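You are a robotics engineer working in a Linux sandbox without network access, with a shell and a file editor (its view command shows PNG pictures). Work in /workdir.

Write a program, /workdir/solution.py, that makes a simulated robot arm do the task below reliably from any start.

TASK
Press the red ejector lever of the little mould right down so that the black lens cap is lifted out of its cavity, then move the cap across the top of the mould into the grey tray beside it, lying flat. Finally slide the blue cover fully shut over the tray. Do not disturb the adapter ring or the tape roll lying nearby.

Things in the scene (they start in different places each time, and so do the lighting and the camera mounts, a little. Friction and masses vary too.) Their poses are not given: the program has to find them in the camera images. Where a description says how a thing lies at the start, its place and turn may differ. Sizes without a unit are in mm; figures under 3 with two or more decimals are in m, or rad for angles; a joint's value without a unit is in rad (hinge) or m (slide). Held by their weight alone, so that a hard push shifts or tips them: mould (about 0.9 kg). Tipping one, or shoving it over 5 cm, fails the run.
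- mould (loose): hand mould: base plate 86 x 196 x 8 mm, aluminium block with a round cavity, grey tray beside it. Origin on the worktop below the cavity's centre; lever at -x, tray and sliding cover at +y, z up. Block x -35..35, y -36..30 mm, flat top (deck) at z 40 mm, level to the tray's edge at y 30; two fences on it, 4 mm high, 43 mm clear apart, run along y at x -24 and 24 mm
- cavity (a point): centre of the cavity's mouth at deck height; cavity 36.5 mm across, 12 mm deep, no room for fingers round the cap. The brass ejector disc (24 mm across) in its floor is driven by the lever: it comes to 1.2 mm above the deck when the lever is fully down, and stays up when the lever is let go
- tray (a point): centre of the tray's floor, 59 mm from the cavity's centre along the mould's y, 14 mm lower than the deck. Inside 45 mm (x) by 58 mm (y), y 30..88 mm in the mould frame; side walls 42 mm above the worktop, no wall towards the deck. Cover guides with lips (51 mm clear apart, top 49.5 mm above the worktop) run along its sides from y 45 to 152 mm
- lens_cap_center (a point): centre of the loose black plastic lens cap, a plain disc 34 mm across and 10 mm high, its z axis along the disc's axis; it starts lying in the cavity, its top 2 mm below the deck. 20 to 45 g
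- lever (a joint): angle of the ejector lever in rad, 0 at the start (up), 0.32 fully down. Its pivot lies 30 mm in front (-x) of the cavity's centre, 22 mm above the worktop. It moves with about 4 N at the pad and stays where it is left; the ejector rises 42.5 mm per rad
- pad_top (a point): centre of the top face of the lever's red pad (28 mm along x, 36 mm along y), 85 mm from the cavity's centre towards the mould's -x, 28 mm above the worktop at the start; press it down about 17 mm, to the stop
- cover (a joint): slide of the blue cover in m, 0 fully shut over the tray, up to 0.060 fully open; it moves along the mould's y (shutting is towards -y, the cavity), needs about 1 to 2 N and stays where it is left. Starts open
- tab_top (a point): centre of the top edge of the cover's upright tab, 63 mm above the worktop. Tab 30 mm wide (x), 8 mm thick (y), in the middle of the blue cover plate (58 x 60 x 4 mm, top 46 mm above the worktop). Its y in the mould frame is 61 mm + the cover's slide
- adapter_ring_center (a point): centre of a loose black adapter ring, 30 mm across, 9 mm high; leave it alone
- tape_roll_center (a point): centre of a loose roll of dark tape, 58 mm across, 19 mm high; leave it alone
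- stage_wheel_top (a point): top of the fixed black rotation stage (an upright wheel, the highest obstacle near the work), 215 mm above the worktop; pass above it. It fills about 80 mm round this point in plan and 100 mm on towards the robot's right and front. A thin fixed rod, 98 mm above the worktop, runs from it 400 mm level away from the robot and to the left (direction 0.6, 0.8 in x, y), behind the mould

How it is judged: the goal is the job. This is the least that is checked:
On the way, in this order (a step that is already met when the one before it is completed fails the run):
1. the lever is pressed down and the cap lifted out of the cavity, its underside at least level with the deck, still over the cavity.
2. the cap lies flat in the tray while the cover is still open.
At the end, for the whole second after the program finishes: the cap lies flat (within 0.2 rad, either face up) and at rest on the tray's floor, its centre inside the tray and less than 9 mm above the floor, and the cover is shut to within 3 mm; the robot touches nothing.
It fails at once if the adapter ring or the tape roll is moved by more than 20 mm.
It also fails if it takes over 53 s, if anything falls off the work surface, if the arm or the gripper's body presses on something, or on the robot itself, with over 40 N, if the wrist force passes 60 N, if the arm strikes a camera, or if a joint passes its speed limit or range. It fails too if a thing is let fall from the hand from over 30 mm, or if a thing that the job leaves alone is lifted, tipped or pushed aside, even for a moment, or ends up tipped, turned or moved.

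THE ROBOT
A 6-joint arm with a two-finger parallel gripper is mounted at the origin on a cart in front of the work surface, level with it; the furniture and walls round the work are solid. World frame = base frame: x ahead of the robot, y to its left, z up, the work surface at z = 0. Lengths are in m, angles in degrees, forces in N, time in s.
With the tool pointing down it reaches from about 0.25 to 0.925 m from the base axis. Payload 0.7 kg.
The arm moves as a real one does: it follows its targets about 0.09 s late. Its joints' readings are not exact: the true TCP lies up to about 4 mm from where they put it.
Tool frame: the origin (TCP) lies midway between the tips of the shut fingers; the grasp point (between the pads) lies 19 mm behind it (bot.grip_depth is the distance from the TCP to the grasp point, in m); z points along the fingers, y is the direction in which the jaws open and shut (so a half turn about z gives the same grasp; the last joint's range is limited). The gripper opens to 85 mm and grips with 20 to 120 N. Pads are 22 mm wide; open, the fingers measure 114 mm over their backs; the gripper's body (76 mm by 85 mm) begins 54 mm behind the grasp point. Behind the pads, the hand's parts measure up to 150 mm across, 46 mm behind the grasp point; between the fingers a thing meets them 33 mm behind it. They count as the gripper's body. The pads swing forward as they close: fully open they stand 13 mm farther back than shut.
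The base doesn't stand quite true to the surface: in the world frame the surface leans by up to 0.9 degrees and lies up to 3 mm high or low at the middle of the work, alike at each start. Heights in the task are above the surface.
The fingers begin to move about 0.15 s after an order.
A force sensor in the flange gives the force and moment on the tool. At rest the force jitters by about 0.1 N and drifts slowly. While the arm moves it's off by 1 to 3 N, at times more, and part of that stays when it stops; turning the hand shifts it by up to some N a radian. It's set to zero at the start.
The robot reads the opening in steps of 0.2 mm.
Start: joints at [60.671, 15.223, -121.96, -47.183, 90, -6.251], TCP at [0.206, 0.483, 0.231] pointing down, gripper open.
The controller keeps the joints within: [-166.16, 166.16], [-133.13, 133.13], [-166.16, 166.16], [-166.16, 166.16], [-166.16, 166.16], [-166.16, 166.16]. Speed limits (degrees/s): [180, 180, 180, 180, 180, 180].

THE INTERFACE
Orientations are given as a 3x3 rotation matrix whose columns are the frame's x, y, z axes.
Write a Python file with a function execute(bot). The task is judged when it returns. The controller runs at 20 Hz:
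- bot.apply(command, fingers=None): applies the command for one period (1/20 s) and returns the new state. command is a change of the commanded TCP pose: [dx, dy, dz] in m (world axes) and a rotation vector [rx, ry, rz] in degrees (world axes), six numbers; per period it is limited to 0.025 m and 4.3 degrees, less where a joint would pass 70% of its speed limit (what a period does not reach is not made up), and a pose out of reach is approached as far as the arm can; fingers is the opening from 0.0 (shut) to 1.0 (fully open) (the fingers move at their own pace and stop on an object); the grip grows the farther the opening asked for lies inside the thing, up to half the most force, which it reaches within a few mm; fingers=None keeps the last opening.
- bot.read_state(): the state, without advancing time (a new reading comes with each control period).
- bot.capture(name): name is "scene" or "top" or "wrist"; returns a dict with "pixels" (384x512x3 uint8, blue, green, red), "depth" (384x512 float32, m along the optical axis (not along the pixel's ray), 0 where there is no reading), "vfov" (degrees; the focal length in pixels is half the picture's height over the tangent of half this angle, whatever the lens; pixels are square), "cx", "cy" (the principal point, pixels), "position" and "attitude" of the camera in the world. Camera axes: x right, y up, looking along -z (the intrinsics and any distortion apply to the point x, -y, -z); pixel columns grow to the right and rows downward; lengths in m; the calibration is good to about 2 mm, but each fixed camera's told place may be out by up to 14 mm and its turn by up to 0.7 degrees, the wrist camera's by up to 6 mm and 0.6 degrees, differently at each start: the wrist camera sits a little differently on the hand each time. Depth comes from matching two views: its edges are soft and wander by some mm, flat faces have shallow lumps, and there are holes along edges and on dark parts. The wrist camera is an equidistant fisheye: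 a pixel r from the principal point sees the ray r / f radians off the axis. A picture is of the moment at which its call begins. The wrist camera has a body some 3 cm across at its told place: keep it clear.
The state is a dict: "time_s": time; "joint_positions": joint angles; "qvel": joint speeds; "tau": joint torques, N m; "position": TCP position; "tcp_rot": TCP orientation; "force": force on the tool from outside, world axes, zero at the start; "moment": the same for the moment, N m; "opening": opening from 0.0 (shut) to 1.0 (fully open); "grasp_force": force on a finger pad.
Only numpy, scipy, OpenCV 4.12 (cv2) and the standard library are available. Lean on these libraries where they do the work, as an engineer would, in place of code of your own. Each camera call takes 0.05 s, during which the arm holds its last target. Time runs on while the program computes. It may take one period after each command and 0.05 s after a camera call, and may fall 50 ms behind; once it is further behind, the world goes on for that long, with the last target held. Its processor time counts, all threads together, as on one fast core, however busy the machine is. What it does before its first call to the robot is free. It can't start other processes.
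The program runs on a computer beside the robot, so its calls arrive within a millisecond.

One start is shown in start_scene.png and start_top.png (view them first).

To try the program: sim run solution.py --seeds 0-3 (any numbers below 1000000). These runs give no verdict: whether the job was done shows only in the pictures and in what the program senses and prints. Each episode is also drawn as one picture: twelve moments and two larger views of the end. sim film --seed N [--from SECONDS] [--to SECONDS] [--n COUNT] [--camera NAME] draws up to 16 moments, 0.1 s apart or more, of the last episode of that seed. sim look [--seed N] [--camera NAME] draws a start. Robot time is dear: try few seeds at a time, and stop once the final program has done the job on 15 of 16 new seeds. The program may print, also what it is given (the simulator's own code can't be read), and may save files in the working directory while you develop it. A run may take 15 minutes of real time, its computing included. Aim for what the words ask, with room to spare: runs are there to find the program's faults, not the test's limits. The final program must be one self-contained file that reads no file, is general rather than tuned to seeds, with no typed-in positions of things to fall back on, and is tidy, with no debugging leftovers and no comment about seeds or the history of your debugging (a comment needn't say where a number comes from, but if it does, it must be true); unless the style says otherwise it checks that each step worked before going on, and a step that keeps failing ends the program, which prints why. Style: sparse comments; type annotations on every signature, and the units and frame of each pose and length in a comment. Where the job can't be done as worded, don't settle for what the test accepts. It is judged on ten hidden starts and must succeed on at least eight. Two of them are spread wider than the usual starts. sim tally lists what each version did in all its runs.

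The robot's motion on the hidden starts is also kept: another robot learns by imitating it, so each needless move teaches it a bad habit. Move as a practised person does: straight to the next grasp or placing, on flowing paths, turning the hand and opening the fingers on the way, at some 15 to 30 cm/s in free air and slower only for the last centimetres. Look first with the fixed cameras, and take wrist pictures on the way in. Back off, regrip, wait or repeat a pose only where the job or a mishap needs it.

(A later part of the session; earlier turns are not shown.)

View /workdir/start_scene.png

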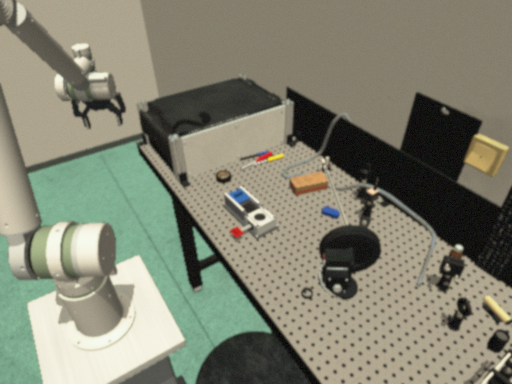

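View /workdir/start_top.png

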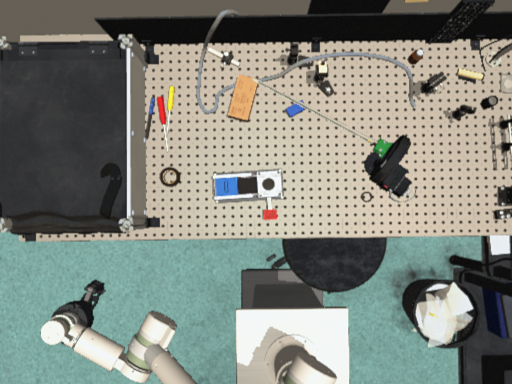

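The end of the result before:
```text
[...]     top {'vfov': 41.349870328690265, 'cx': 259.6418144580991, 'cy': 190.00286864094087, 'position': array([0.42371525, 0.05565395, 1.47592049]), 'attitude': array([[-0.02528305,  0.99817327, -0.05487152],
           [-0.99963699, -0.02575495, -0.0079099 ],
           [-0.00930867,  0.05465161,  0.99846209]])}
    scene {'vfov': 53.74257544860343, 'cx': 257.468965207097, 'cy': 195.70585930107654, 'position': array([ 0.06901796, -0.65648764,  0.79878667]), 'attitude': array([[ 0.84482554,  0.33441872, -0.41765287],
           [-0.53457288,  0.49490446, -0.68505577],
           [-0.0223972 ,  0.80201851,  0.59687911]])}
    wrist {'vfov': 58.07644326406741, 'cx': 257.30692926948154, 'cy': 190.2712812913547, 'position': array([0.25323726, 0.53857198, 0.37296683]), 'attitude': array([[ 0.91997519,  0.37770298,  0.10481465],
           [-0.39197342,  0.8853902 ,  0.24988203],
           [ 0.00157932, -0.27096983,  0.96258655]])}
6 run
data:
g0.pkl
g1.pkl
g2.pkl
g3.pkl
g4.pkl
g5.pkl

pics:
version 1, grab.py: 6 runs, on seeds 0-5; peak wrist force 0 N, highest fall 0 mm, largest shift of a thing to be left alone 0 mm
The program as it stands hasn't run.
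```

```bash
cd /workdir; cat > v.py <<'E'
import pickle,cv2,numpy as np
rows=[];rows2=[]
for k in range(6):
    d=pickle.load(open(f'data/g{k}.pkl','rb'))
    rows.append(d['top']['pixels'])
    t=d['top']; 
    p=t['pixels'].astype(int); red=(p[...,2]>150)&(p[...,1]<70)&(p[...,0]<70); red[:160]=0
    v,u=np.argwhere(red).mean(0).astype(int)
    c=t['pixels'][v-70:v+30,u-90:u+40]; D=t['depth'][v-70:v+30,u-90:u+40]
    m=np.median(D)
    dd=cv2.applyColorMap(np.clip((m-D+0.02)/0.09*255,0,255).astype(np.uint8),cv2.COLORMAP_JET);dd[D==0]=0
    rows2.append(cv2.resize(np.vstack([c,dd]),None,fx=4,fy=4,interpolation=cv2.INTER_NEAREST))
cv2.imwrite('a.png',np.vstack([np.hstack(rows[:3]),np.hstack(rows[3:])]))
cv2.imwrite('b.png',np.vstack([np.hstack(rows2[:3]),np.hstack(rows2[3:])]))
d=pickle.load(open(f'data/g0.pkl','rb'))
cv2.imwrite('c.png',np.hstack([d['wrist']['pixels'],d['scene']['pixels']]))
E
python3 v.py
```

View /workdir/a.png

View /workdir/b.png

View /workdir/c.png

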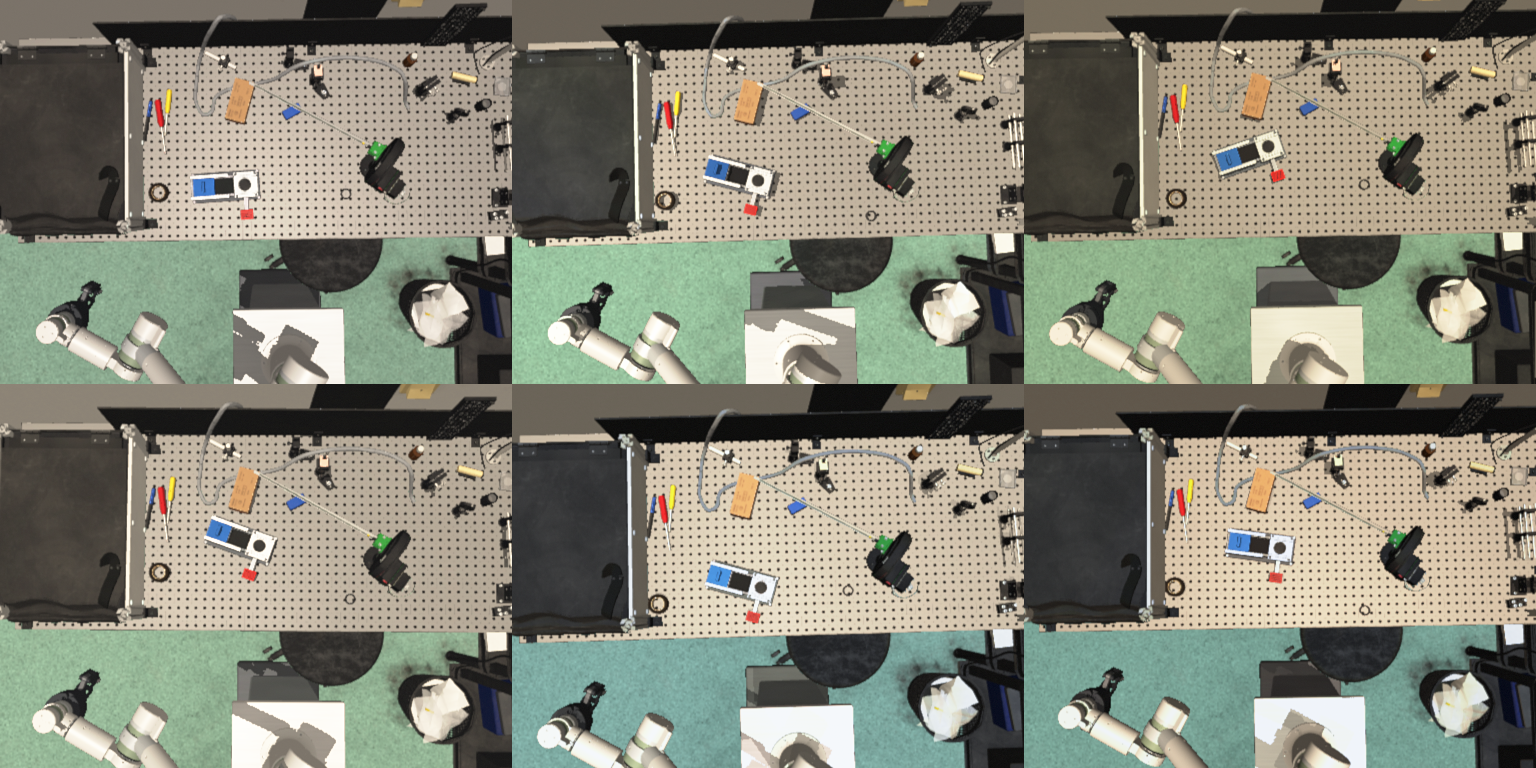

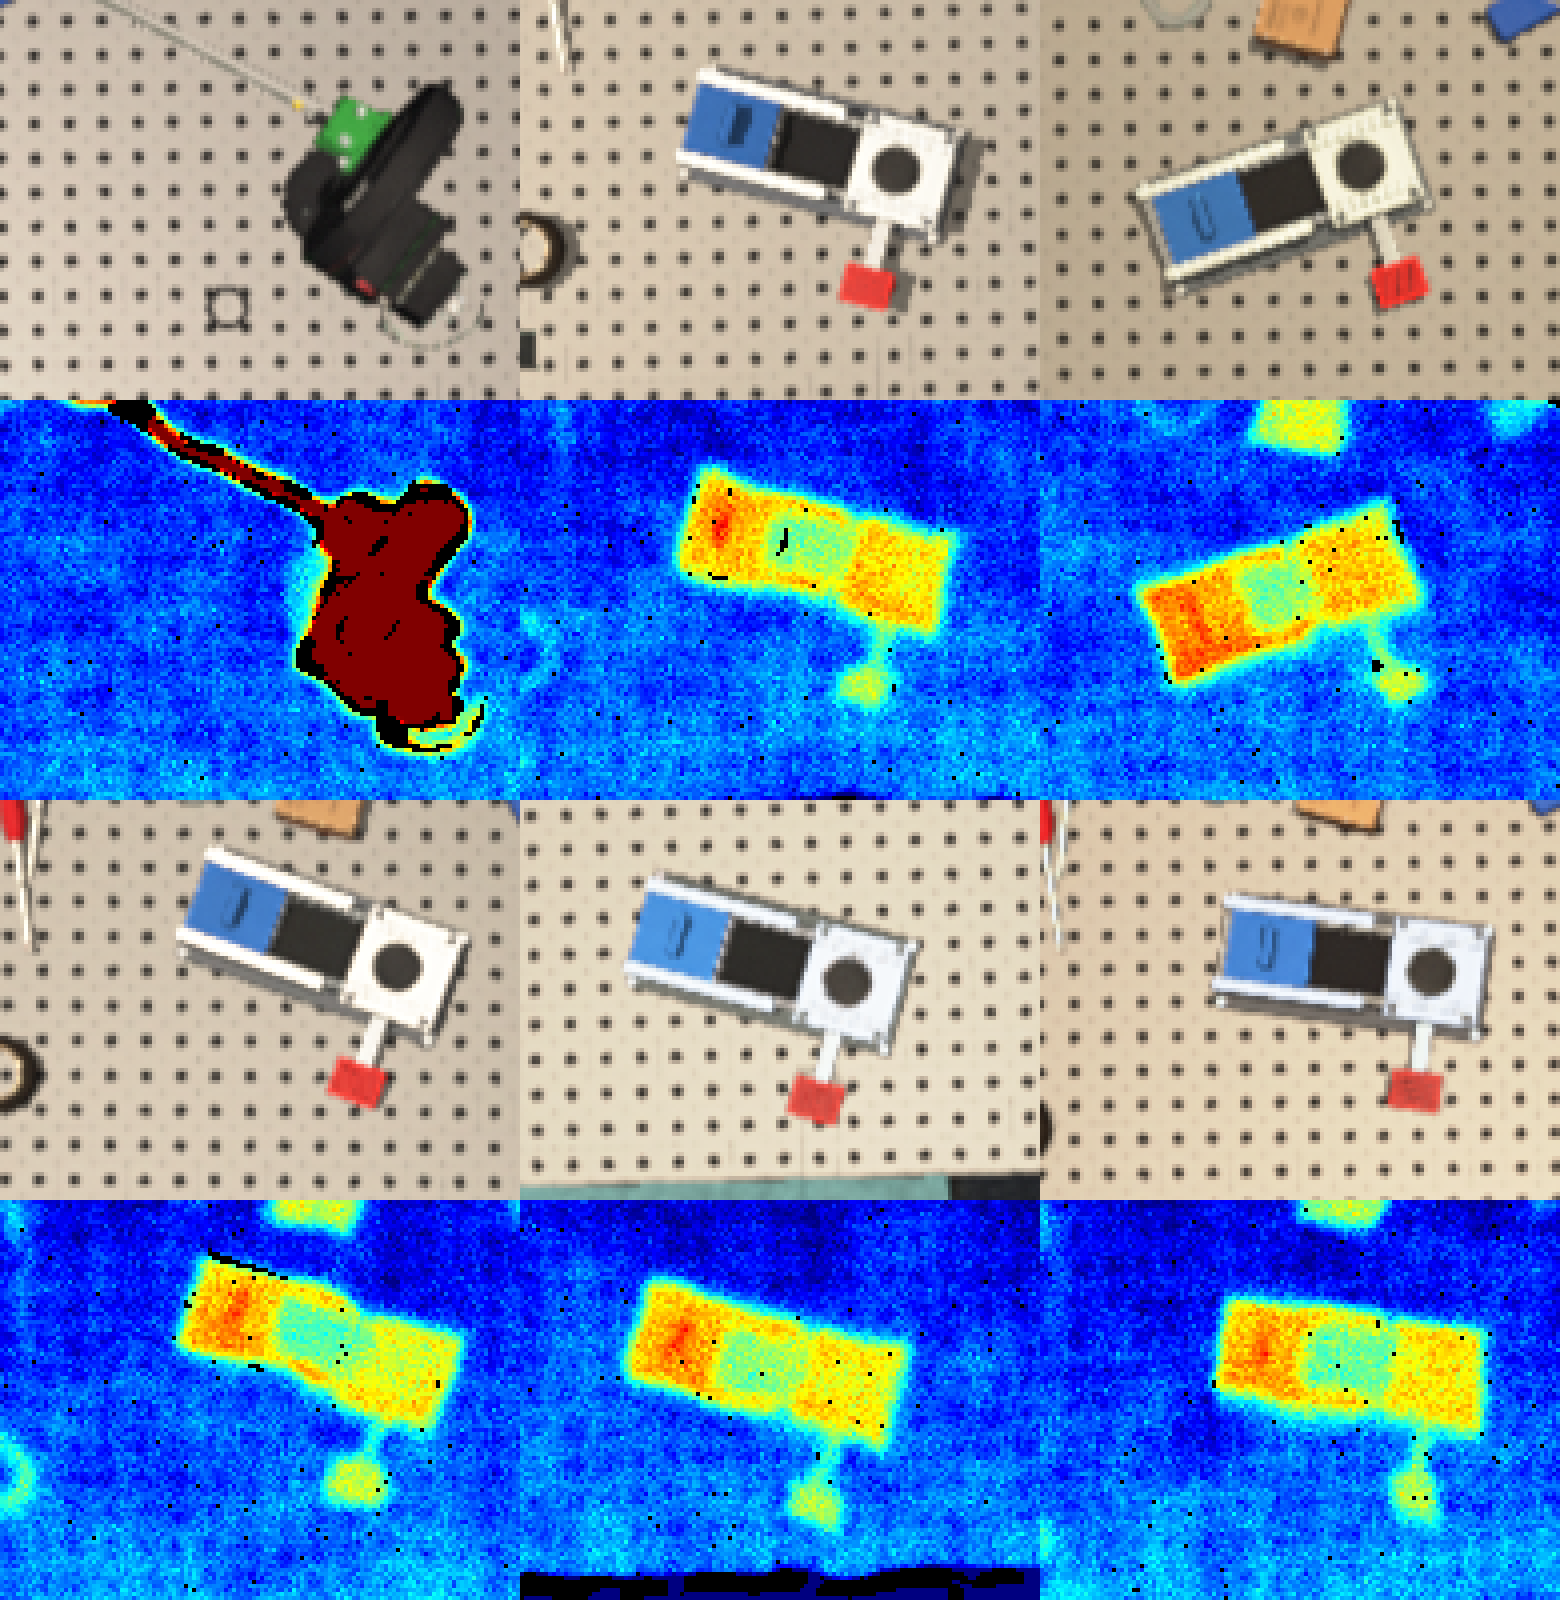

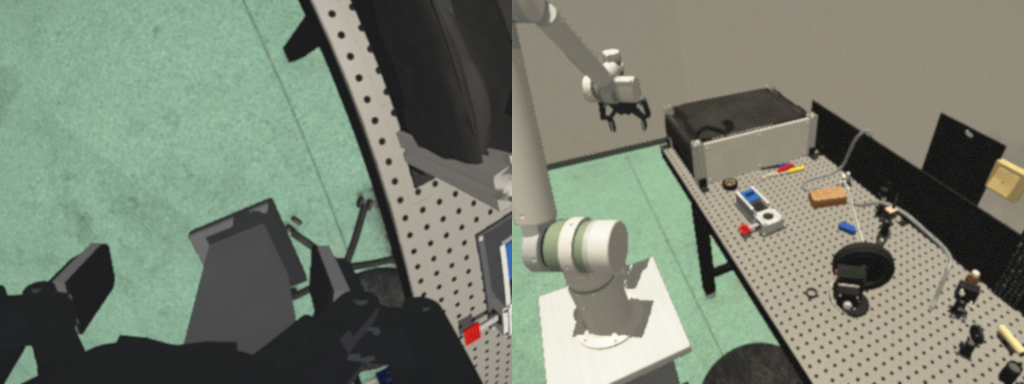

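```bash
cd /workdir; cat > explore.py <<'E'
import numpy as np, pickle, os, cv2
from scipy.spatial.transform import Rotation as Rot
def rays(c,uv):
    f=192/np.tan(np.radians(c['vfov'])/2)
    d=np.c_[(uv[:,0]-c['cx'])/f,-(uv[:,1]-c['cy'])/f,-np.ones(len(uv))]
    return d@c['attitude'].T
def onz(c,uv,z):
    d=rays(c,np.atleast_2d(uv)); return c['position']+d*((z-c['position'][2])/d[:,2:])
def coarse(c):
    h,s,v=cv2.split(cv2.cvtColor(c['pixels'],cv2.COLOR_BGR2HSV))
    out=[]
    for m,z,a in ((((h<8)|(h>170))&(s>120)&(v>90),.028,60),((h>98)&(h<120)&(s>110)&(v>70),.046,200)):
        n,l,st,ce=cv2.connectedComponentsWithStats(m.astype(np.uint8))
        out.append([onz(c,ce[i],z)[0] for i in range(1,n) if st[i,4]>a])
    r,b=min(((r,b) for r in out[0] for b in out[1]),key=lambda p:abs(np.linalg.norm(p[0]-p[1])-.149))
    yaw=np.arctan2(*(b-r)[1::-1])-np.arctan2(121,85)
    return r[:2]+.085*np.array([np.cos(yaw),np.sin(yaw)]),yaw
def execute(bot):
    s=bot.read_state(); shots=[]; log=[]
    def cap(tag,n='wrist'):
        st=bot.read_state(); c=bot.capture(n); c['state']=st; c['tag']=tag; shots.append(c); return c
    top=cap('top','top'); cap('start')
    o,yaw=coarse(top); print(o,np.degrees(yaw))
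    Rm=Rot.from_euler('z',yaw).as_matrix(); O=np.r_[o,0]
    P=s['position'].copy(); R=Rot.from_matrix(s['tcp_rot'])
    Rg=Rot.from_matrix(Rm@np.diag([1,-1,-1]))
    def go(p,T,f,snap=()):
        nonlocal P,R
        p0=P.copy(); R0=R; rv=(Rg*R0.inv()).as_rotvec(); n=int(T*20); p=O+Rm@np.array(p)
        for i in range(1,n+1):
            u=i/n; u=u**3*(10-15*u+6*u*u)
            q=p0+(p-p0)*u; Rn=Rot.from_rotvec(rv*u)*R0
            st=bot.apply(np.r_[q-P,(Rn*R.inv()).as_rotvec(degrees=True)],f); P=q;R=Rn
            log.append((P.copy(),st))
            if i in snap: cap('mv')
    go([-.085,0,.14],2.6,0.0,(36,42)); go([-.085,0,.14],.4,0); cap('high')
    go([-.085,0,.07],.6,0,(7,)); go([-.085,0,.07],.4,0); cap('low')
    go([0,0,.085],.8,.6); go([0,0,.085],.4,.6); cap('cap')
    go([0,0.09,.09],.8,.45); go([0,0.09,.09],.4,.45); cap('tray')
    k=len([f for f in os.listdir('data') if f.startswith('e')])
    pickle.dump((shots,log),open(f'data/e{k}.pkl','wb'))
E
python3 - <<'E'
import pickle,numpy as np,explore
for k in range(6):
    d=pickle.load(open(f'data/g{k}.pkl','rb')); c=d['top']
    o,y=explore.coarse(c); print(o,np.degrees(y))
uv=np.array([[60,140],[135,140],[135,222],[128,60],[400,150],[300,220]])
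for u in uv:
    print(u,c['position']+explore.rays(c,u[None].astype(float))[0]*np.median(c['depth'][u[1]-1:u[1]+2,u[0]-1:u[0]+2]))
E
sim run explore.py --seeds 1-3
cat > v2.py <<'E'
import pickle,cv2,numpy as np,sys
shots,log=pickle.load(open(sys.argv[1],'rb'))
ims=[]
for c in shots:
    if c['tag']=='top':continue
    D=c['depth']; dd=cv2.applyColorMap(np.clip((D-.08)/.25*255,0,255).astype(np.uint8),cv2.COLORMAP_JET);dd[D==0]=0
    im=c['pixels'].copy(); cv2.putText(im,c['tag'],(5,20),0,.7,(0,255,255),2)
    ims.append(np.vstack([im,dd]))
while len(ims)%4: ims.append(ims[0]*0)
cv2.imwrite('a.png',np.vstack([np.hstack(ims[i:i+4]) for i in range(0,len(ims),4)]))
E
python3 v2.py data/e0.pkl
```

View /workdir/a.png

```text
[0.50918536 0.10382937] 1.7644101901456195
[0.53254657 0.1113472 ] -16.56423192491338
[0.59632879 0.11514692] 15.567808509505294
[0.59593794 0.08438609] -20.45144992586533
[0.47792546 0.09552782] -17.671271413172565
[0.57847192 0.07533477] -10.780546938778912
[ 60 140] [0.63821044 0.57924529 0.17303003]
[135 140] [0.65391647 0.41761978 0.04290144]
[135 222] [0.42136374 0.40573846 0.10043182]
[128  60] [0.85474367 0.4097418  0.13829305]
[400 150] [0.42371525 0.05565395 1.47592049]
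[300 220] [ 0.41484788 -0.04786684 -0.00938856]
seed 1: ran (8.15 s)
  peaks (forces smoothed over 0.04 s; joint_speed as a share of its limit): {'wrist_N': 2.01, 'joint_speed': 0.25}
  printed:
    [0.59632879 0.11514692] 15.567808509505294
seed 2: ran (8.15 s)
  peaks (forces smoothed over 0.04 s; joint_speed as a share of its limit): {'wrist_N': 1.75, 'joint_speed': 0.25}
  printed:
    [0.53254657 0.1113472 ] -16.56423192491338
seed 3: ran (8.15 s)
  peaks (forces smoothed over 0.04 s; joint_speed as a share of its limit): {'wrist_N': 1.78, 'joint_speed': 0.28}
  printed:
    [0.50918536 0.10382937] 1.7644101901456195
seed 1 drawn, picture: /workdir/pics/film_9_1.png
seed 2 drawn, picture: /workdir/pics/film_9_2.png
seed 3 drawn, picture: /workdir/pics/film_9_3.png
3 run
```

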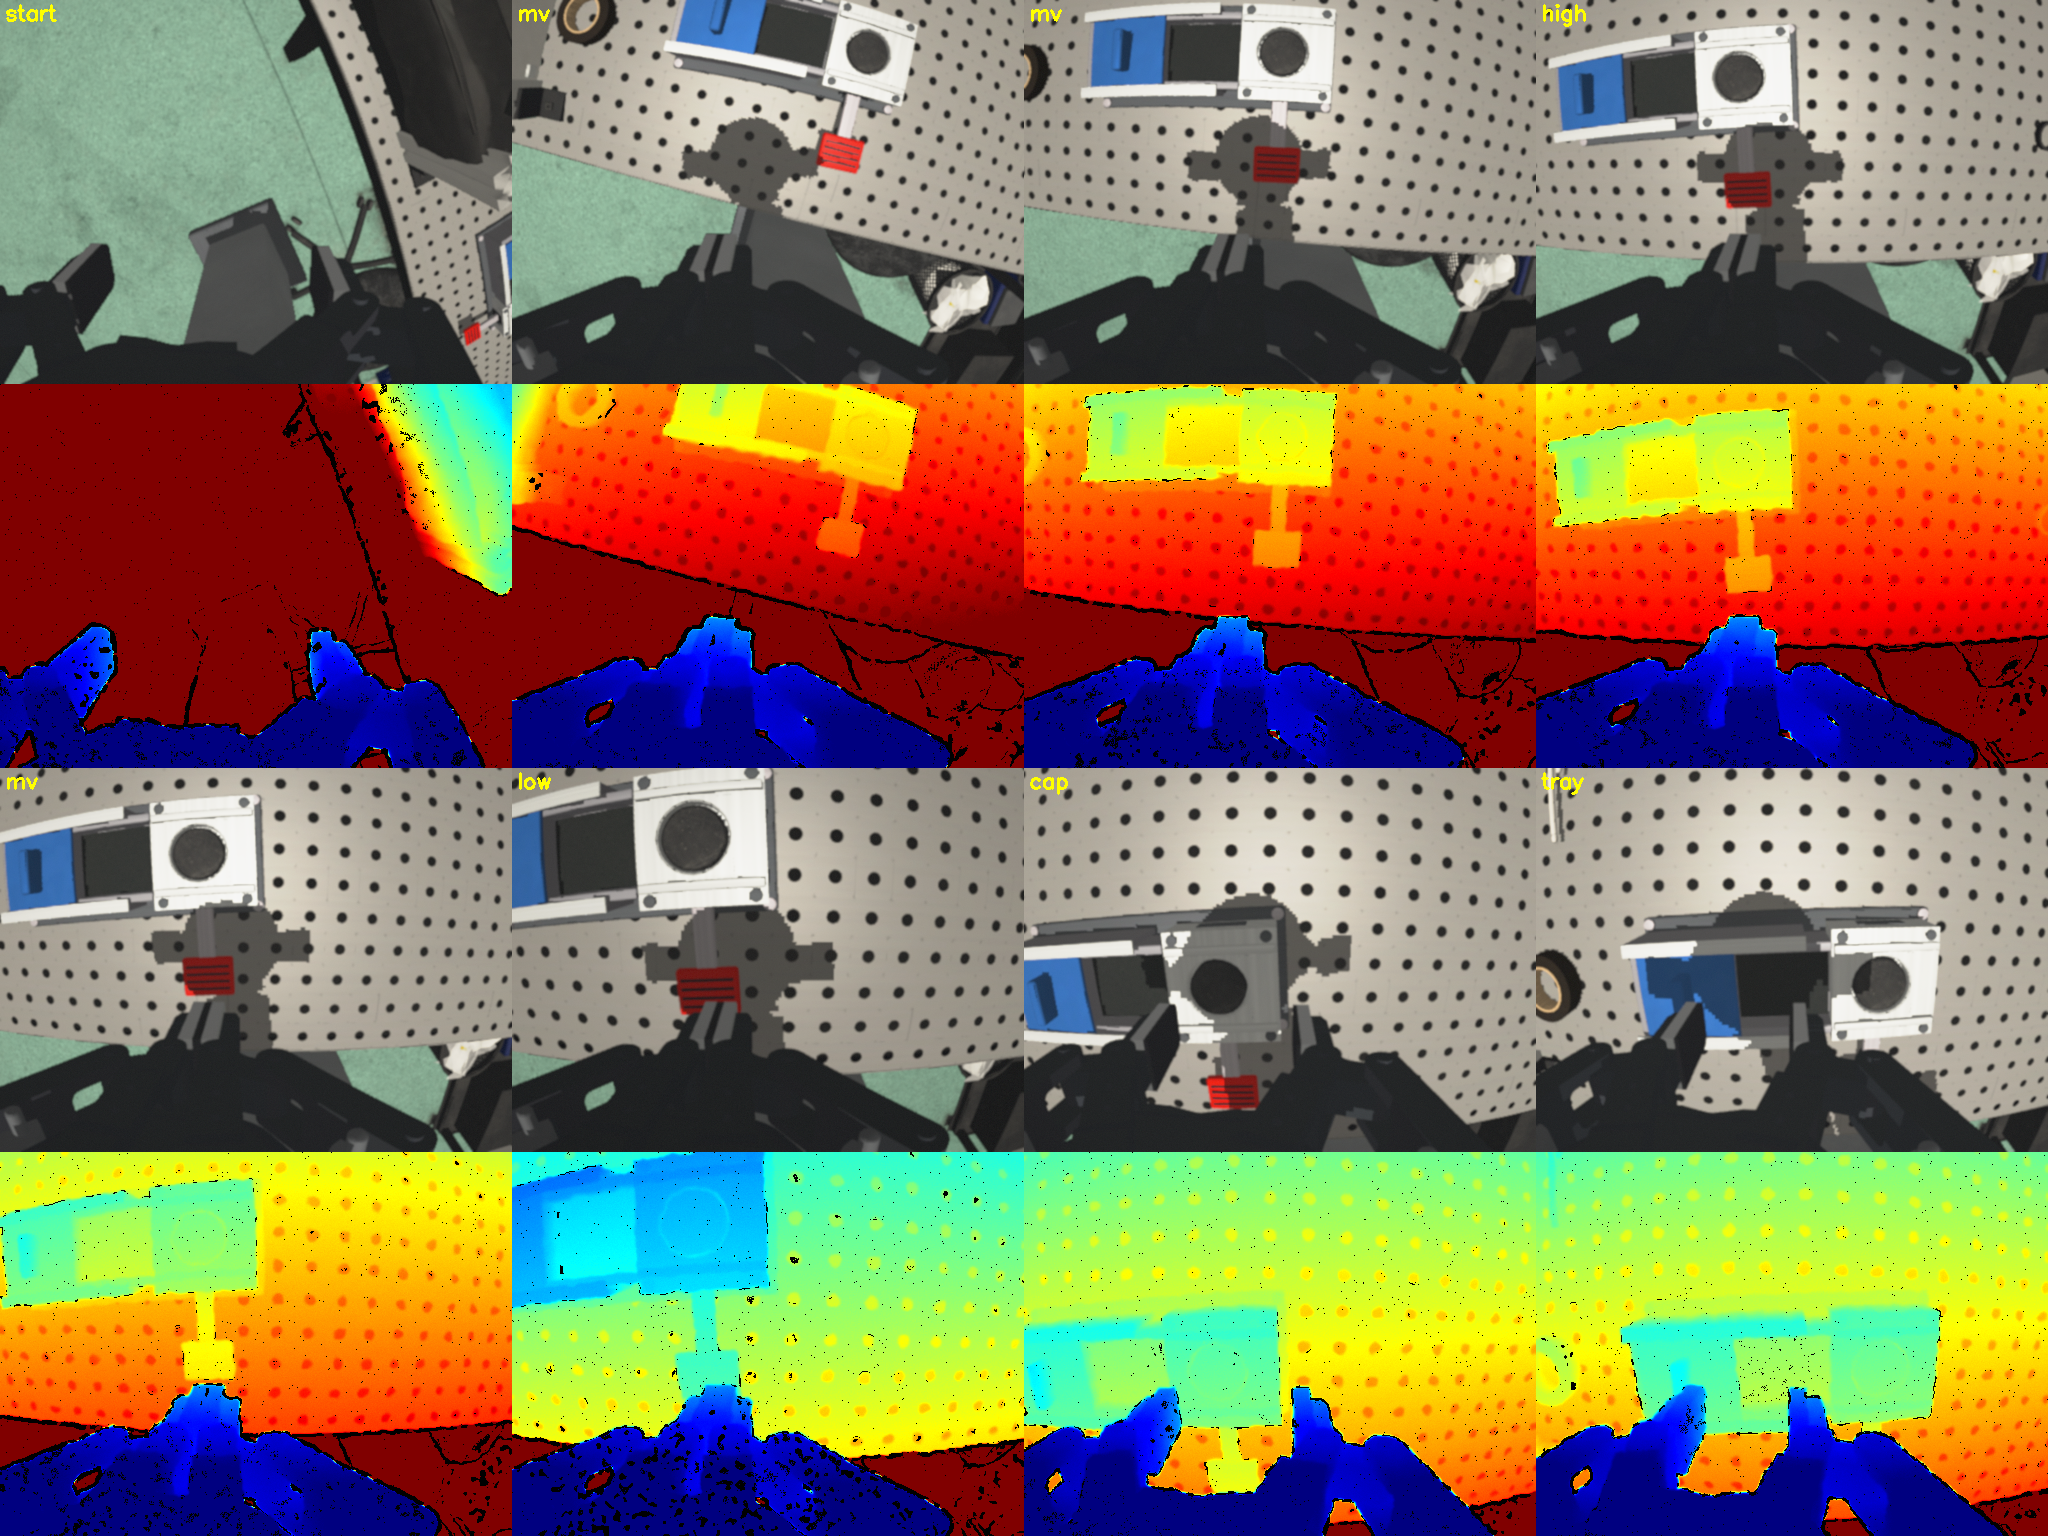

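```bash
cd /workdir; cat > lib.py <<'E'
import numpy as np,pickle,cv2
def dirs(c):
    f=192/np.tan(np.radians(c['vfov'])/2)
    u,v=np.meshgrid(np.arange(512)-c['cx'],np.arange(384)-c['cy'])
    r=np.hypot(u,v)+1e-9; k=np.tan(r/f)/r
    return np.dstack([u*k,-v*k,-np.ones_like(u)])
def cloud(c): return (dirs(c)*c['depth'][...,None])@c['attitude'].T+c['position']
def proj(c,P):
    f=192/np.tan(np.radians(c['vfov'])/2)
    q=(P-c['position'])@c['attitude']; r=np.hypot(q[...,0],q[...,1])+1e-12
    k=f*np.arctan2(r,-q[...,2])/r
    return np.stack([c['cx']+k*q[...,0],c['cy']-k*q[...,1]],-1)
def load(k): return pickle.load(open(f'data/e{k}.pkl','rb'))
E
cat > v3.py <<'E'
from lib import *
rows=[]
for k in range(3):
    shots,log=load(k); ims=[]
    for c in shots:
        if c['tag']=='top':continue
        s=c['state']; R=s['tcp_rot']
        print(k,c['tag'],((c['position']-s['position'])@R*1000).round(2),round(s['opening']*85,1))
        if c['tag'] in('start','high','cap'):
            im=cv2.resize(np.clip(c['pixels'][215:335,60:380]*2.,0,255).astype(np.uint8),None,fx=2,fy=2,interpolation=cv2.INTER_CUBIC)
            w=s['opening']*.0425; z={'start':-.013,'high':0,'cap':-.004}[c['tag']]
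            for x in(-.011,.011):
              for y in (-w,w):
                p=proj(c,s['position']+R@np.array([x,y,z])); cv2.circle(im,tuple(((p-[60,215]+.5)*2-.5).round().astype(int)),2,(0,0,255),-1)
            ims.append(im)
    rows.append(np.vstack(ims))
cv2.imwrite('a.png',np.hstack(rows))
# finger cloud in tool frame
rows=[]
for k in range(3):
    shots,log=load(k); ims=[]
    for c in shots:
        if c['tag'] in('start','high','cap'):
            s=c['state']; P=(cloud(c)-s['position'])@s['tcp_rot']*1000
            m=(c['depth']>0)&(P[...,2]<15)&(P[...,2]>-60)
            p=P[m]; im=np.zeros((300,640,3),np.uint8)
            u=(p[:,1]*4+320).astype(int).clip(0,639); v=(p[:,2]*4+240).astype(int).clip(0,299)
            im[v,u]=cv2.applyColorMap(np.clip((p[:,0]+20)/45*255,0,255).astype(np.uint8),cv2.COLORMAP_JET)[:,0]
            im[240,::4]=255; im[::4,::40]=255
            ims.append(im)
    rows.append(np.vstack(ims))
cv2.imwrite('b.png',np.hstack(rows))
E
python3 v3.py
```

View /workdir/a.png

View /workdir/b.png

View /workdir/pics/film_9_1.png

```text
0 start [  69.86   21.88 -142.28] 85.0
0 mv [  69.86   21.88 -142.28] 0.0
0 mv [  69.86   21.88 -142.28] 0.0
0 high [  69.86   21.88 -142.28] 0.0
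0 mv [  69.86   21.88 -142.28] 0.0
0 low [  69.86   21.88 -142.28] 0.0
0 cap [  69.86   21.88 -142.28] 51.0
0 tray [  69.86   21.88 -142.28] 38.3
1 start [  69.86   21.88 -142.28] 85.0
1 mv [  69.86   21.88 -142.28] 0.0
1 mv [  69.86   21.88 -142.28] 0.0
1 high [  69.86   21.88 -142.28] 0.0
1 mv [  69.86   21.88 -142.28] 0.0
1 low [  69.86   21.88 -142.28] 0.0
1 cap [  69.86   21.88 -142.28] 51.0
1 tray [  69.86   21.88 -142.28] 38.3
2 start [  69.87   21.87 -142.27] 85.0
2 mv [  69.87   21.87 -142.27] 0.0
2 mv [  69.86   21.87 -142.27] 0.0
2 high [  69.87   21.87 -142.27] 0.0
2 mv [  69.87   21.87 -142.27] 0.0
2 low [  69.87   21.87 -142.27] 0.0
2 cap [  69.86   21.87 -142.27] 51.0
2 tray [  69.87   21.87 -142.27] 38.3
```

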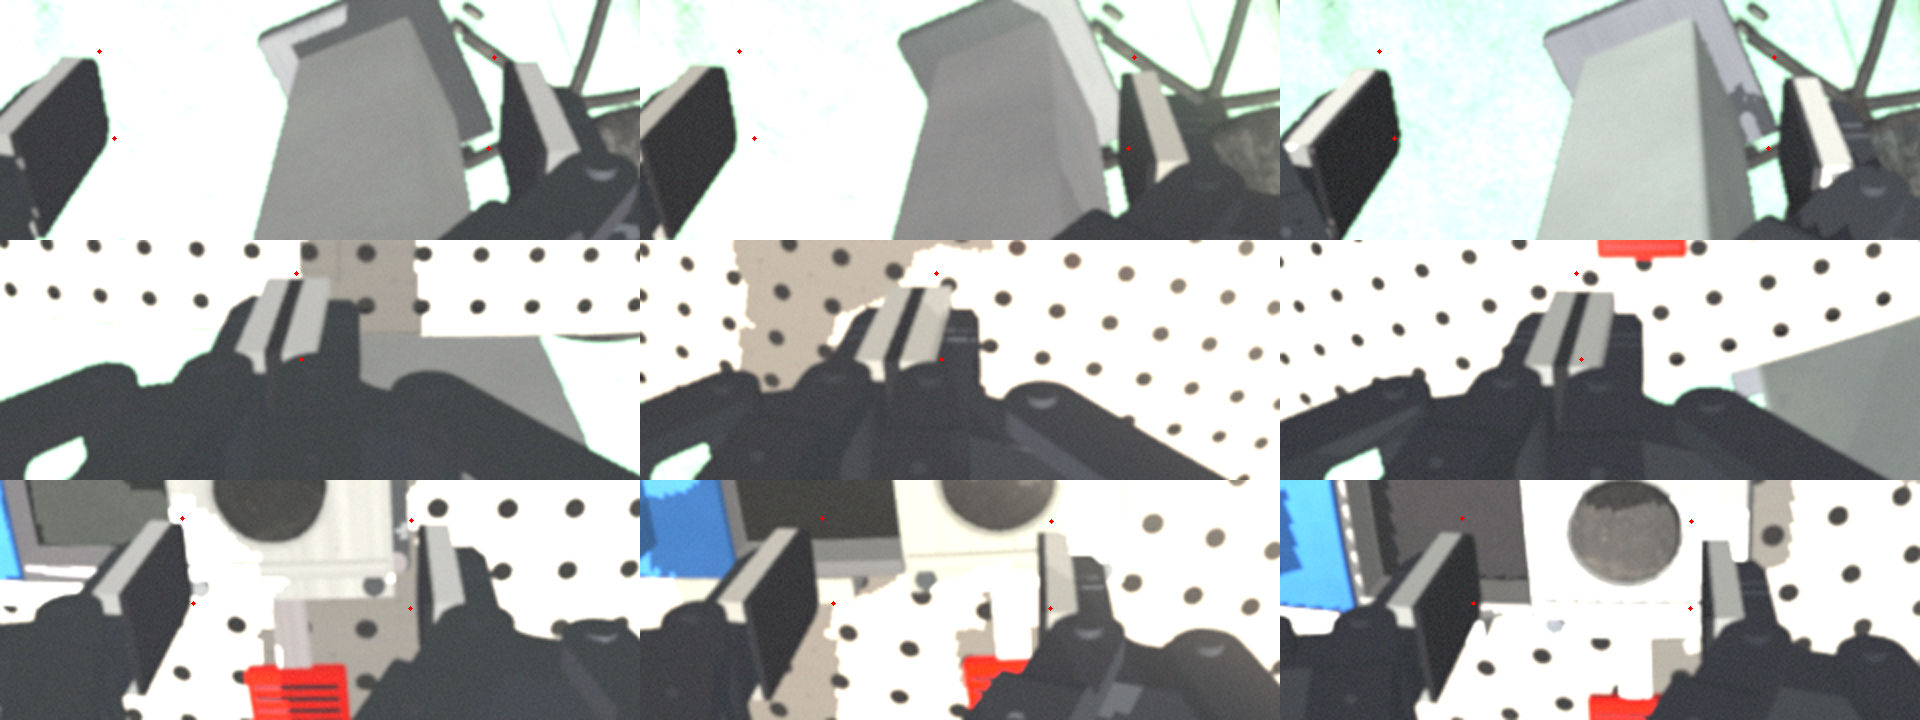

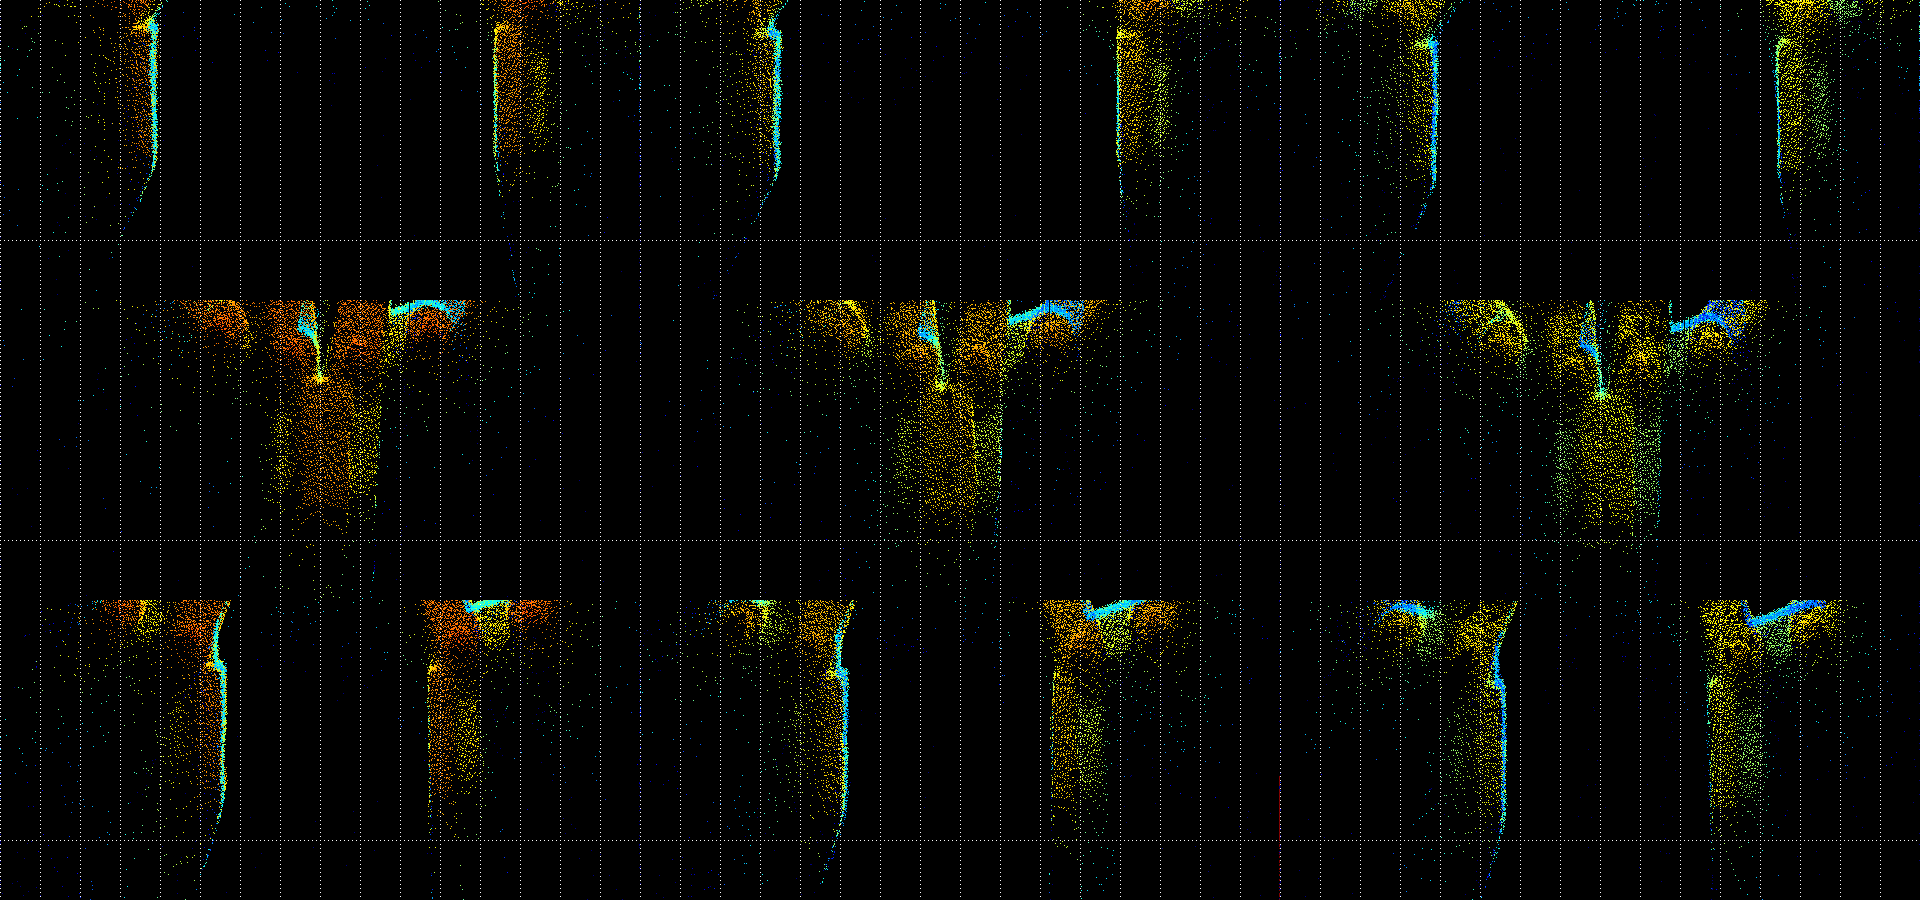

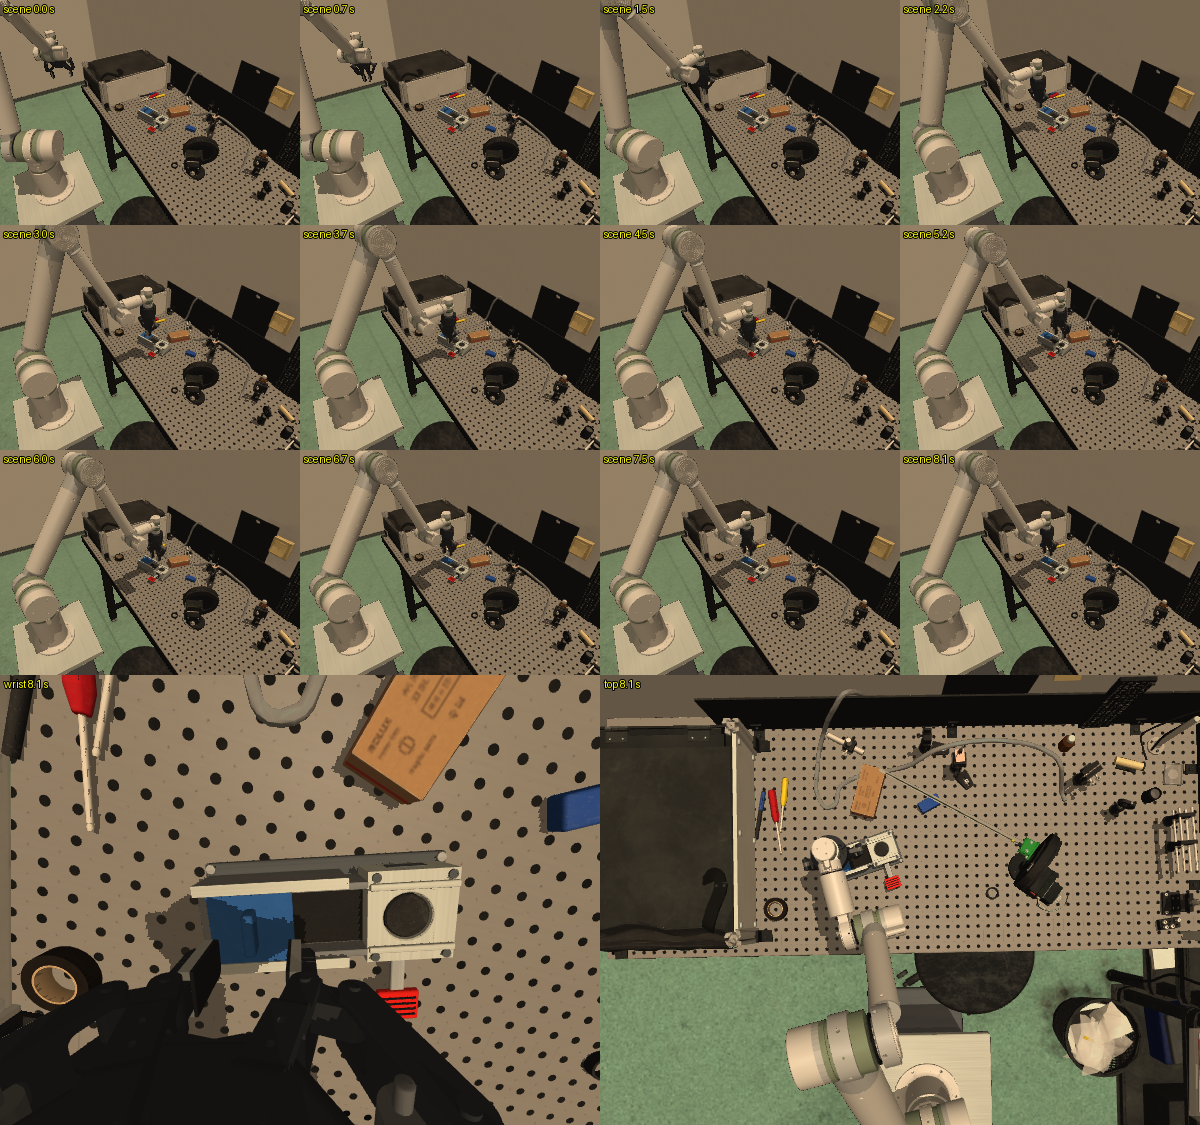

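```bash
cd /workdir; cat > v4.py <<'E'
from lib import *
np.set_printoptions(precision=2,suppress=True,linewidth=200)
shots,log=load(0)
pp=None
for P,s in log[26:100]:
    v=0 if pp is None else np.linalg.norm(s['position']-pp['position'])/(s['time_s']-pp['time_s'])
    print(round(s['time_s'],2),(P-s['position'])*1000,round(v,3),s['force'],np.linalg.norm(s['qvel']).round(1)); pp=s
print([ (round(s['time_s'],2),round(s['opening']*85,1)) for P,s in log[:25]])
print([ (round(s['time_s'],2),round(s['opening']*85,1)) for P,s in log[78:98]])
for k in range(6):
    d=pickle.load(open(f'data/g{k}.pkl','rb')); c=d['wrist']; s=d['state']
    P=((cloud(c)-s['position'])@s['tcp_rot']*1000)[c['depth']>0]
    p=P[(P[:,2]>-42)&(P[:,2]<-24)&(abs(P[:,0])<25)&(abs(P[:,1])<65)]
    L=p[p[:,1]<0];Rr=p[p[:,1]>0]
    print(k,len(L),len(Rr),np.percentile(L[:,1],[50,70,80,90,97]),np.percentile(Rr[:,1],[3,10,20,30]),np.percentile(L[:,0],[3,80,90,97]),np.percentile(Rr[:,0],[3,60,80,90,97]))
E
python3 v4.py; python3 -c "import matplotlib; print(matplotlib.__version__)"
```

```text
1.45 [ 12.64 -23.42  -8.08] 0 [ 2.11 -1.35  0.06] 49.9
1.5 [ 12.4  -23.48  -9.04] 0.32 [-1.43 -0.65 -2.17] 49.9
1.55 [ 12.18 -23.31  -9.46] 0.321 [ 0.68 -3.01 -0.94] 49.7
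1.6 [ 11.96 -22.94  -9.51] 0.32 [-0.65 -2.62  2.17] 49.0
1.65 [ 11.69 -22.42  -9.4 ] 0.316 [-1.57 -0.81  0.19] 48.1
1.7 [ 11.33 -21.77  -9.24] 0.311 [ 1.05 -0.95  1.68] 46.8
1.75 [ 10.91 -20.99  -9.04] 0.303 [ 1.29 -2.35  1.03] 45.2
1.8 [ 10.42 -20.1   -8.81] 0.293 [ 0.65 -2.23 -0.91] 43.4
1.85 [  9.88 -19.09  -8.56] 0.282 [ 0.05 -3.57 -0.16] 41.2
1.9 [  9.28 -17.99  -8.28] 0.269 [ 0.36 -2.71 -2.78] 38.8
2.0 [  5.33 -10.38  -6.08] 0.202 [-0.41 -1.2   0.19] 17.7
2.05 [  7.16 -13.53  -6.84] 0.135 [-1.78 -0.37 -0.69] 23.7
2.1 [  7.78 -14.02  -6.91] 0.177 [-1.77 -1.43 -0.01] 27.9
2.15 [  8.12 -12.93  -6.22] 0.192 [-0.64 -1.23  0.57] 27.7
2.2 [  8.51 -11.32  -5.21] 0.183 [-0.02 -0.56 -0.95] 25.4
2.25 [ 8.77 -9.67 -4.24] 0.166 [ 0.88 -1.73 -0.49] 22.6
2.35 [ 5.94 -4.71 -2.72] 0.117 [ 0.59 -0.74 -0.89] 9.7
2.4 [ 5.97 -6.07 -3.06] 0.073 [-0.25 -2.06  0.86] 11.9
2.45 [ 5.1  -6.01 -3.03] 0.09 [-0.27 -1.91 -0.57] 13.3
2.5 [ 4.02 -5.13 -2.62] 0.09 [ 0.11 -2.3  -0.65] 12.1
2.55 [ 3.05 -4.01 -2.05] 0.078 [-0.55 -2.15 -0.09] 10.0
2.6 [ 2.24 -2.94 -1.52] 0.061 [ 0.55 -1.28 -1.55] 7.6
2.65 [ 1.55 -2.01 -1.1 ] 0.045 [ 0.47 -1.53 -1.86] 5.2
2.7 [ 0.99 -1.27 -0.81] 0.03 [-0.07 -1.7  -2.16] 3.4
2.75 [ 0.57 -0.75 -0.62] 0.018 [ 0.12 -1.71 -1.2 ] 1.9
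2.8 [ 0.29 -0.45 -0.53] 0.009 [ 0.31 -2.47 -0.94] 0.9
2.85 [ 0.14 -0.37 -0.51] 0.003 [ 0.57 -1.96 -0.38] 0.3
2.9 [ 0.07 -0.37 -0.53] 0.001 [ 0.55 -1.98 -0.3 ] 0.4
2.95 [ 0.02 -0.38 -0.55] 0.001 [ 0.2  -1.74 -0.68] 0.2
3.0 [-0.02 -0.38 -0.56] 0.001 [ 0.06 -2.08 -0.53] 0.3
3.05 [-0.04 -0.38 -0.57] 0.001 [ 0.38 -1.86 -0.52] 0.1
3.1 [-0.07 -0.39 -0.56] 0.0 [ 0.35 -2.27 -0.49] 0.3
3.15 [-0.08 -0.39 -0.55] 0.0 [ 0.64 -2.04 -0.62] 0.3
3.2 [-0.09 -0.39 -0.54] 0.0 [ 0.64 -1.81 -0.55] 0.2
3.3 [-0.1  -0.39 -0.87] 0.0 [ 0.55 -2.22 -0.59] 0.3
3.35 [-0.29 -0.37 -2.94] 0.004 [-0.09 -2.11 -0.74] 3.7
3.4 [-1.23 -0.46 -7.28] 0.021 [-0.89 -2.47 -0.44] 13.4
3.45 [ -3.29  -0.67 -13.06] 0.053 [-0.4  -1.62  0.56] 28.6
3.5 [ -5.    -0.85 -18.28] 0.094 [ 0.04 -2.72  0.78] 44.4
3.55 [ -5.5   -0.9  -21.43] 0.152 [-1.05  0.29  1.08] 58.2
3.6 [ -5.42  -0.89 -22.23] 0.199 [-0.52 -1.64  0.71] 66.7
3.7 [ -3.1   -0.65 -11.9 ] 0.2 [ 0.21 -1.51 -1.94] 33.4
3.75 [ -3.64  -0.71 -13.88] 0.11 [-0.12 -1.18  0.5 ] 47.3
3.8 [ -4.4   -0.78 -12.23] 0.129 [ 1.14 -0.39 -0.51] 45.0
3.85 [-3.93 -0.73 -7.49] 0.138 [-0.53 -2.28 -1.34] 33.0
3.9 [-3.16 -0.65 -2.82] 0.102 [ 0.72 -1.91 -1.13] 18.5
3.95 [-2.51 -0.58 -0.43] 0.05 [ 0.75 -1.29 -1.09] 6.9
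4.0 [-2.14 -0.55 -0.08] 0.01 [ 0.73 -1.43 -0.34] 2.6
4.05 [-1.87 -0.52 -0.13] 0.006 [ 0.11 -1.53 -0.07] 1.3
4.1 [-1.44 -0.48 -0.02] 0.009 [-0.07 -1.58  0.25] 1.0
4.15 [-1.05 -0.43  0.1 ] 0.008 [ 0.54 -1.99 -0.61] 0.7
4.2 [-0.74 -0.4   0.19] 0.007 [ 0.96 -1.71 -0.18] 0.6
4.25 [-0.5  -0.38  0.26] 0.005 [ 0.38 -1.41 -0.27] 0.5
4.3 [-0.32 -0.36  0.31] 0.004 [ 0.51 -1.56 -0.01] 0.4
4.4 [ 0.11 -0.33  0.42] 0.003 [-0.01 -1.99 -0.01] 0.2
4.45 [ 1.29 -0.29  0.62] 0.0 [-0.14 -2.09 -0.26] 0.2
4.5 [ 3.97 -0.2   0.89] 0.005 [-0.35 -1.77 -0.  ] 1.6
4.55 [8.53 0.14 1.73] 0.004 [-1.01 -1.64 -0.26] 13.8
4.6 [12.44  0.37  2.64] 0.052 [-0.8  -1.46 -0.28] 24.3
4.65 [15.03  0.45  3.07] 0.112 [-1.07 -1.4  -0.74] 32.1
4.7 [17.06  0.51  3.35] 0.147 [-0.38 -1.3   0.57] 39.4
4.75 [18.42  0.55  3.55] 0.173 [ 0.14 -1.89 -1.33] 44.4
4.8 [18.8   0.56  3.55] 0.193 [-0.54 -1.   -3.23] 47.1
4.85 [18.12  0.54  3.33] 0.202 [-0.65 -0.6  -3.26] 46.7
4.9 [16.45  0.5   2.94] 0.199 [-0.6  -0.93 -1.94] 44.0
4.95 [13.96  0.43  2.37] 0.183 [-1.58 -1.32 -1.42] 38.6
5.0 [10.83  0.35  1.45] 0.16 [ 0.69 -2.4  -1.45] 31.3
5.05 [7.43 0.25 0.4 ] 0.127 [ 1.25 -2.38 -1.3 ] 23.0
5.1 [ 4.26  0.15 -0.54] 0.09 [ 0.42 -2.98 -0.75] 15.3
5.15 [ 1.84  0.04 -1.22] 0.054 [ 0.45 -1.93 -1.04] 8.2
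5.2 [ 0.7  -0.04 -1.53] 0.024 [-0.05 -1.66 -1.42] 3.2
5.25 [ 0.42 -0.07 -1.56] 0.006 [-0.22 -1.35 -1.4 ] 1.2
5.3 [ 0.37 -0.07 -1.54] 0.001 [-0.38 -1.29 -1.59] 0.6
5.35 [ 0.26 -0.08 -1.57] 0.002 [ 0.16 -1.19 -1.53] 0.4
[(0.15, 85.0), (0.2, 85.0), (0.25, 85.0), (0.3, 79.4), (0.35, 72.8), (0.4, 66.0), (0.45, 58.7), (0.5, 51.4), (0.55, 43.7), (0.6, 35.9), (0.65, 28.2), (0.7, 20.2), (0.75, 12.2), (0.8, 4.7), (0.85, 0.2), (0.9, 0.0), (0.95, 0.0), (1.0, 0.0), (1.05, 0.0), (1.1, 0.0), (1.15, 0.0), (1.2, 0.0), (1.25, 0.0), (1.3, 0.0), (1.35, 0.0)]
[(4.25, 0.0), (4.3, 0.0), (4.4, 0.0), (4.45, 0.0), (4.5, 0.0), (4.55, 5.9), (4.6, 13.2), (4.65, 20.7), (4.7, 28.2), (4.75, 35.7), (4.8, 43.0), (4.85, 50.0), (4.9, 51.0), (4.95, 51.0), (5.0, 51.0), (5.05, 51.0), (5.1, 51.0), (5.15, 51.0), (5.2, 51.0), (5.25, 51.0)]
0 1302 1013 [-41.43 -41.15 -41.01 -40.82 -40.54] [43.47 43.72 43.93 44.13] [-9.14 12.5  13.03 13.35] [-4.74 11.78 12.83 13.04 13.36]
1 1255 1041 [-41.54 -41.21 -41.04 -40.85 -40.5 ] [44.26 44.43 44.57 44.77] [-13.76   7.54   7.95   8.29] [-11.     6.16   7.64   7.92   8.19]
2 1229 955 [-46.02 -45.7  -45.53 -45.3  -44.99] [39.35 39.5  39.68 40.07] [-11.96   9.5   10.06  10.44] [-6.71  9.25 10.09 10.36 10.63]
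3 1247 977 [-40.07 -39.77 -39.62 -39.41 -39.2 ] [45.32 45.66 45.87 46.07] [-12.6    8.6    9.03   9.42] [-8.16  8.46  9.08  9.32  9.6 ]
4 1281 900 [-41.72 -41.42 -41.25 -41.01 -40.67] [43.19 43.66 43.84 44.04] [-10.37  12.64  13.13  13.48] [-2.16 13.11 13.82 14.02 14.28]
5 1274 973 [-40.54 -40.23 -40.07 -39.83 -39.47] [44.58 44.79 44.98 45.21] [-6.38 16.39 16.86 17.14] [ 0.41 15.39 16.32 16.55 16.79]
Traceback (most recent call last):
  File "<string>", line 1, in <module>
    import matplotlib; print(matplotlib.__version__)
    ^^^^^^^^^^^^^^^^^
ModuleNotFoundError: No module named 'matplotlib'
```

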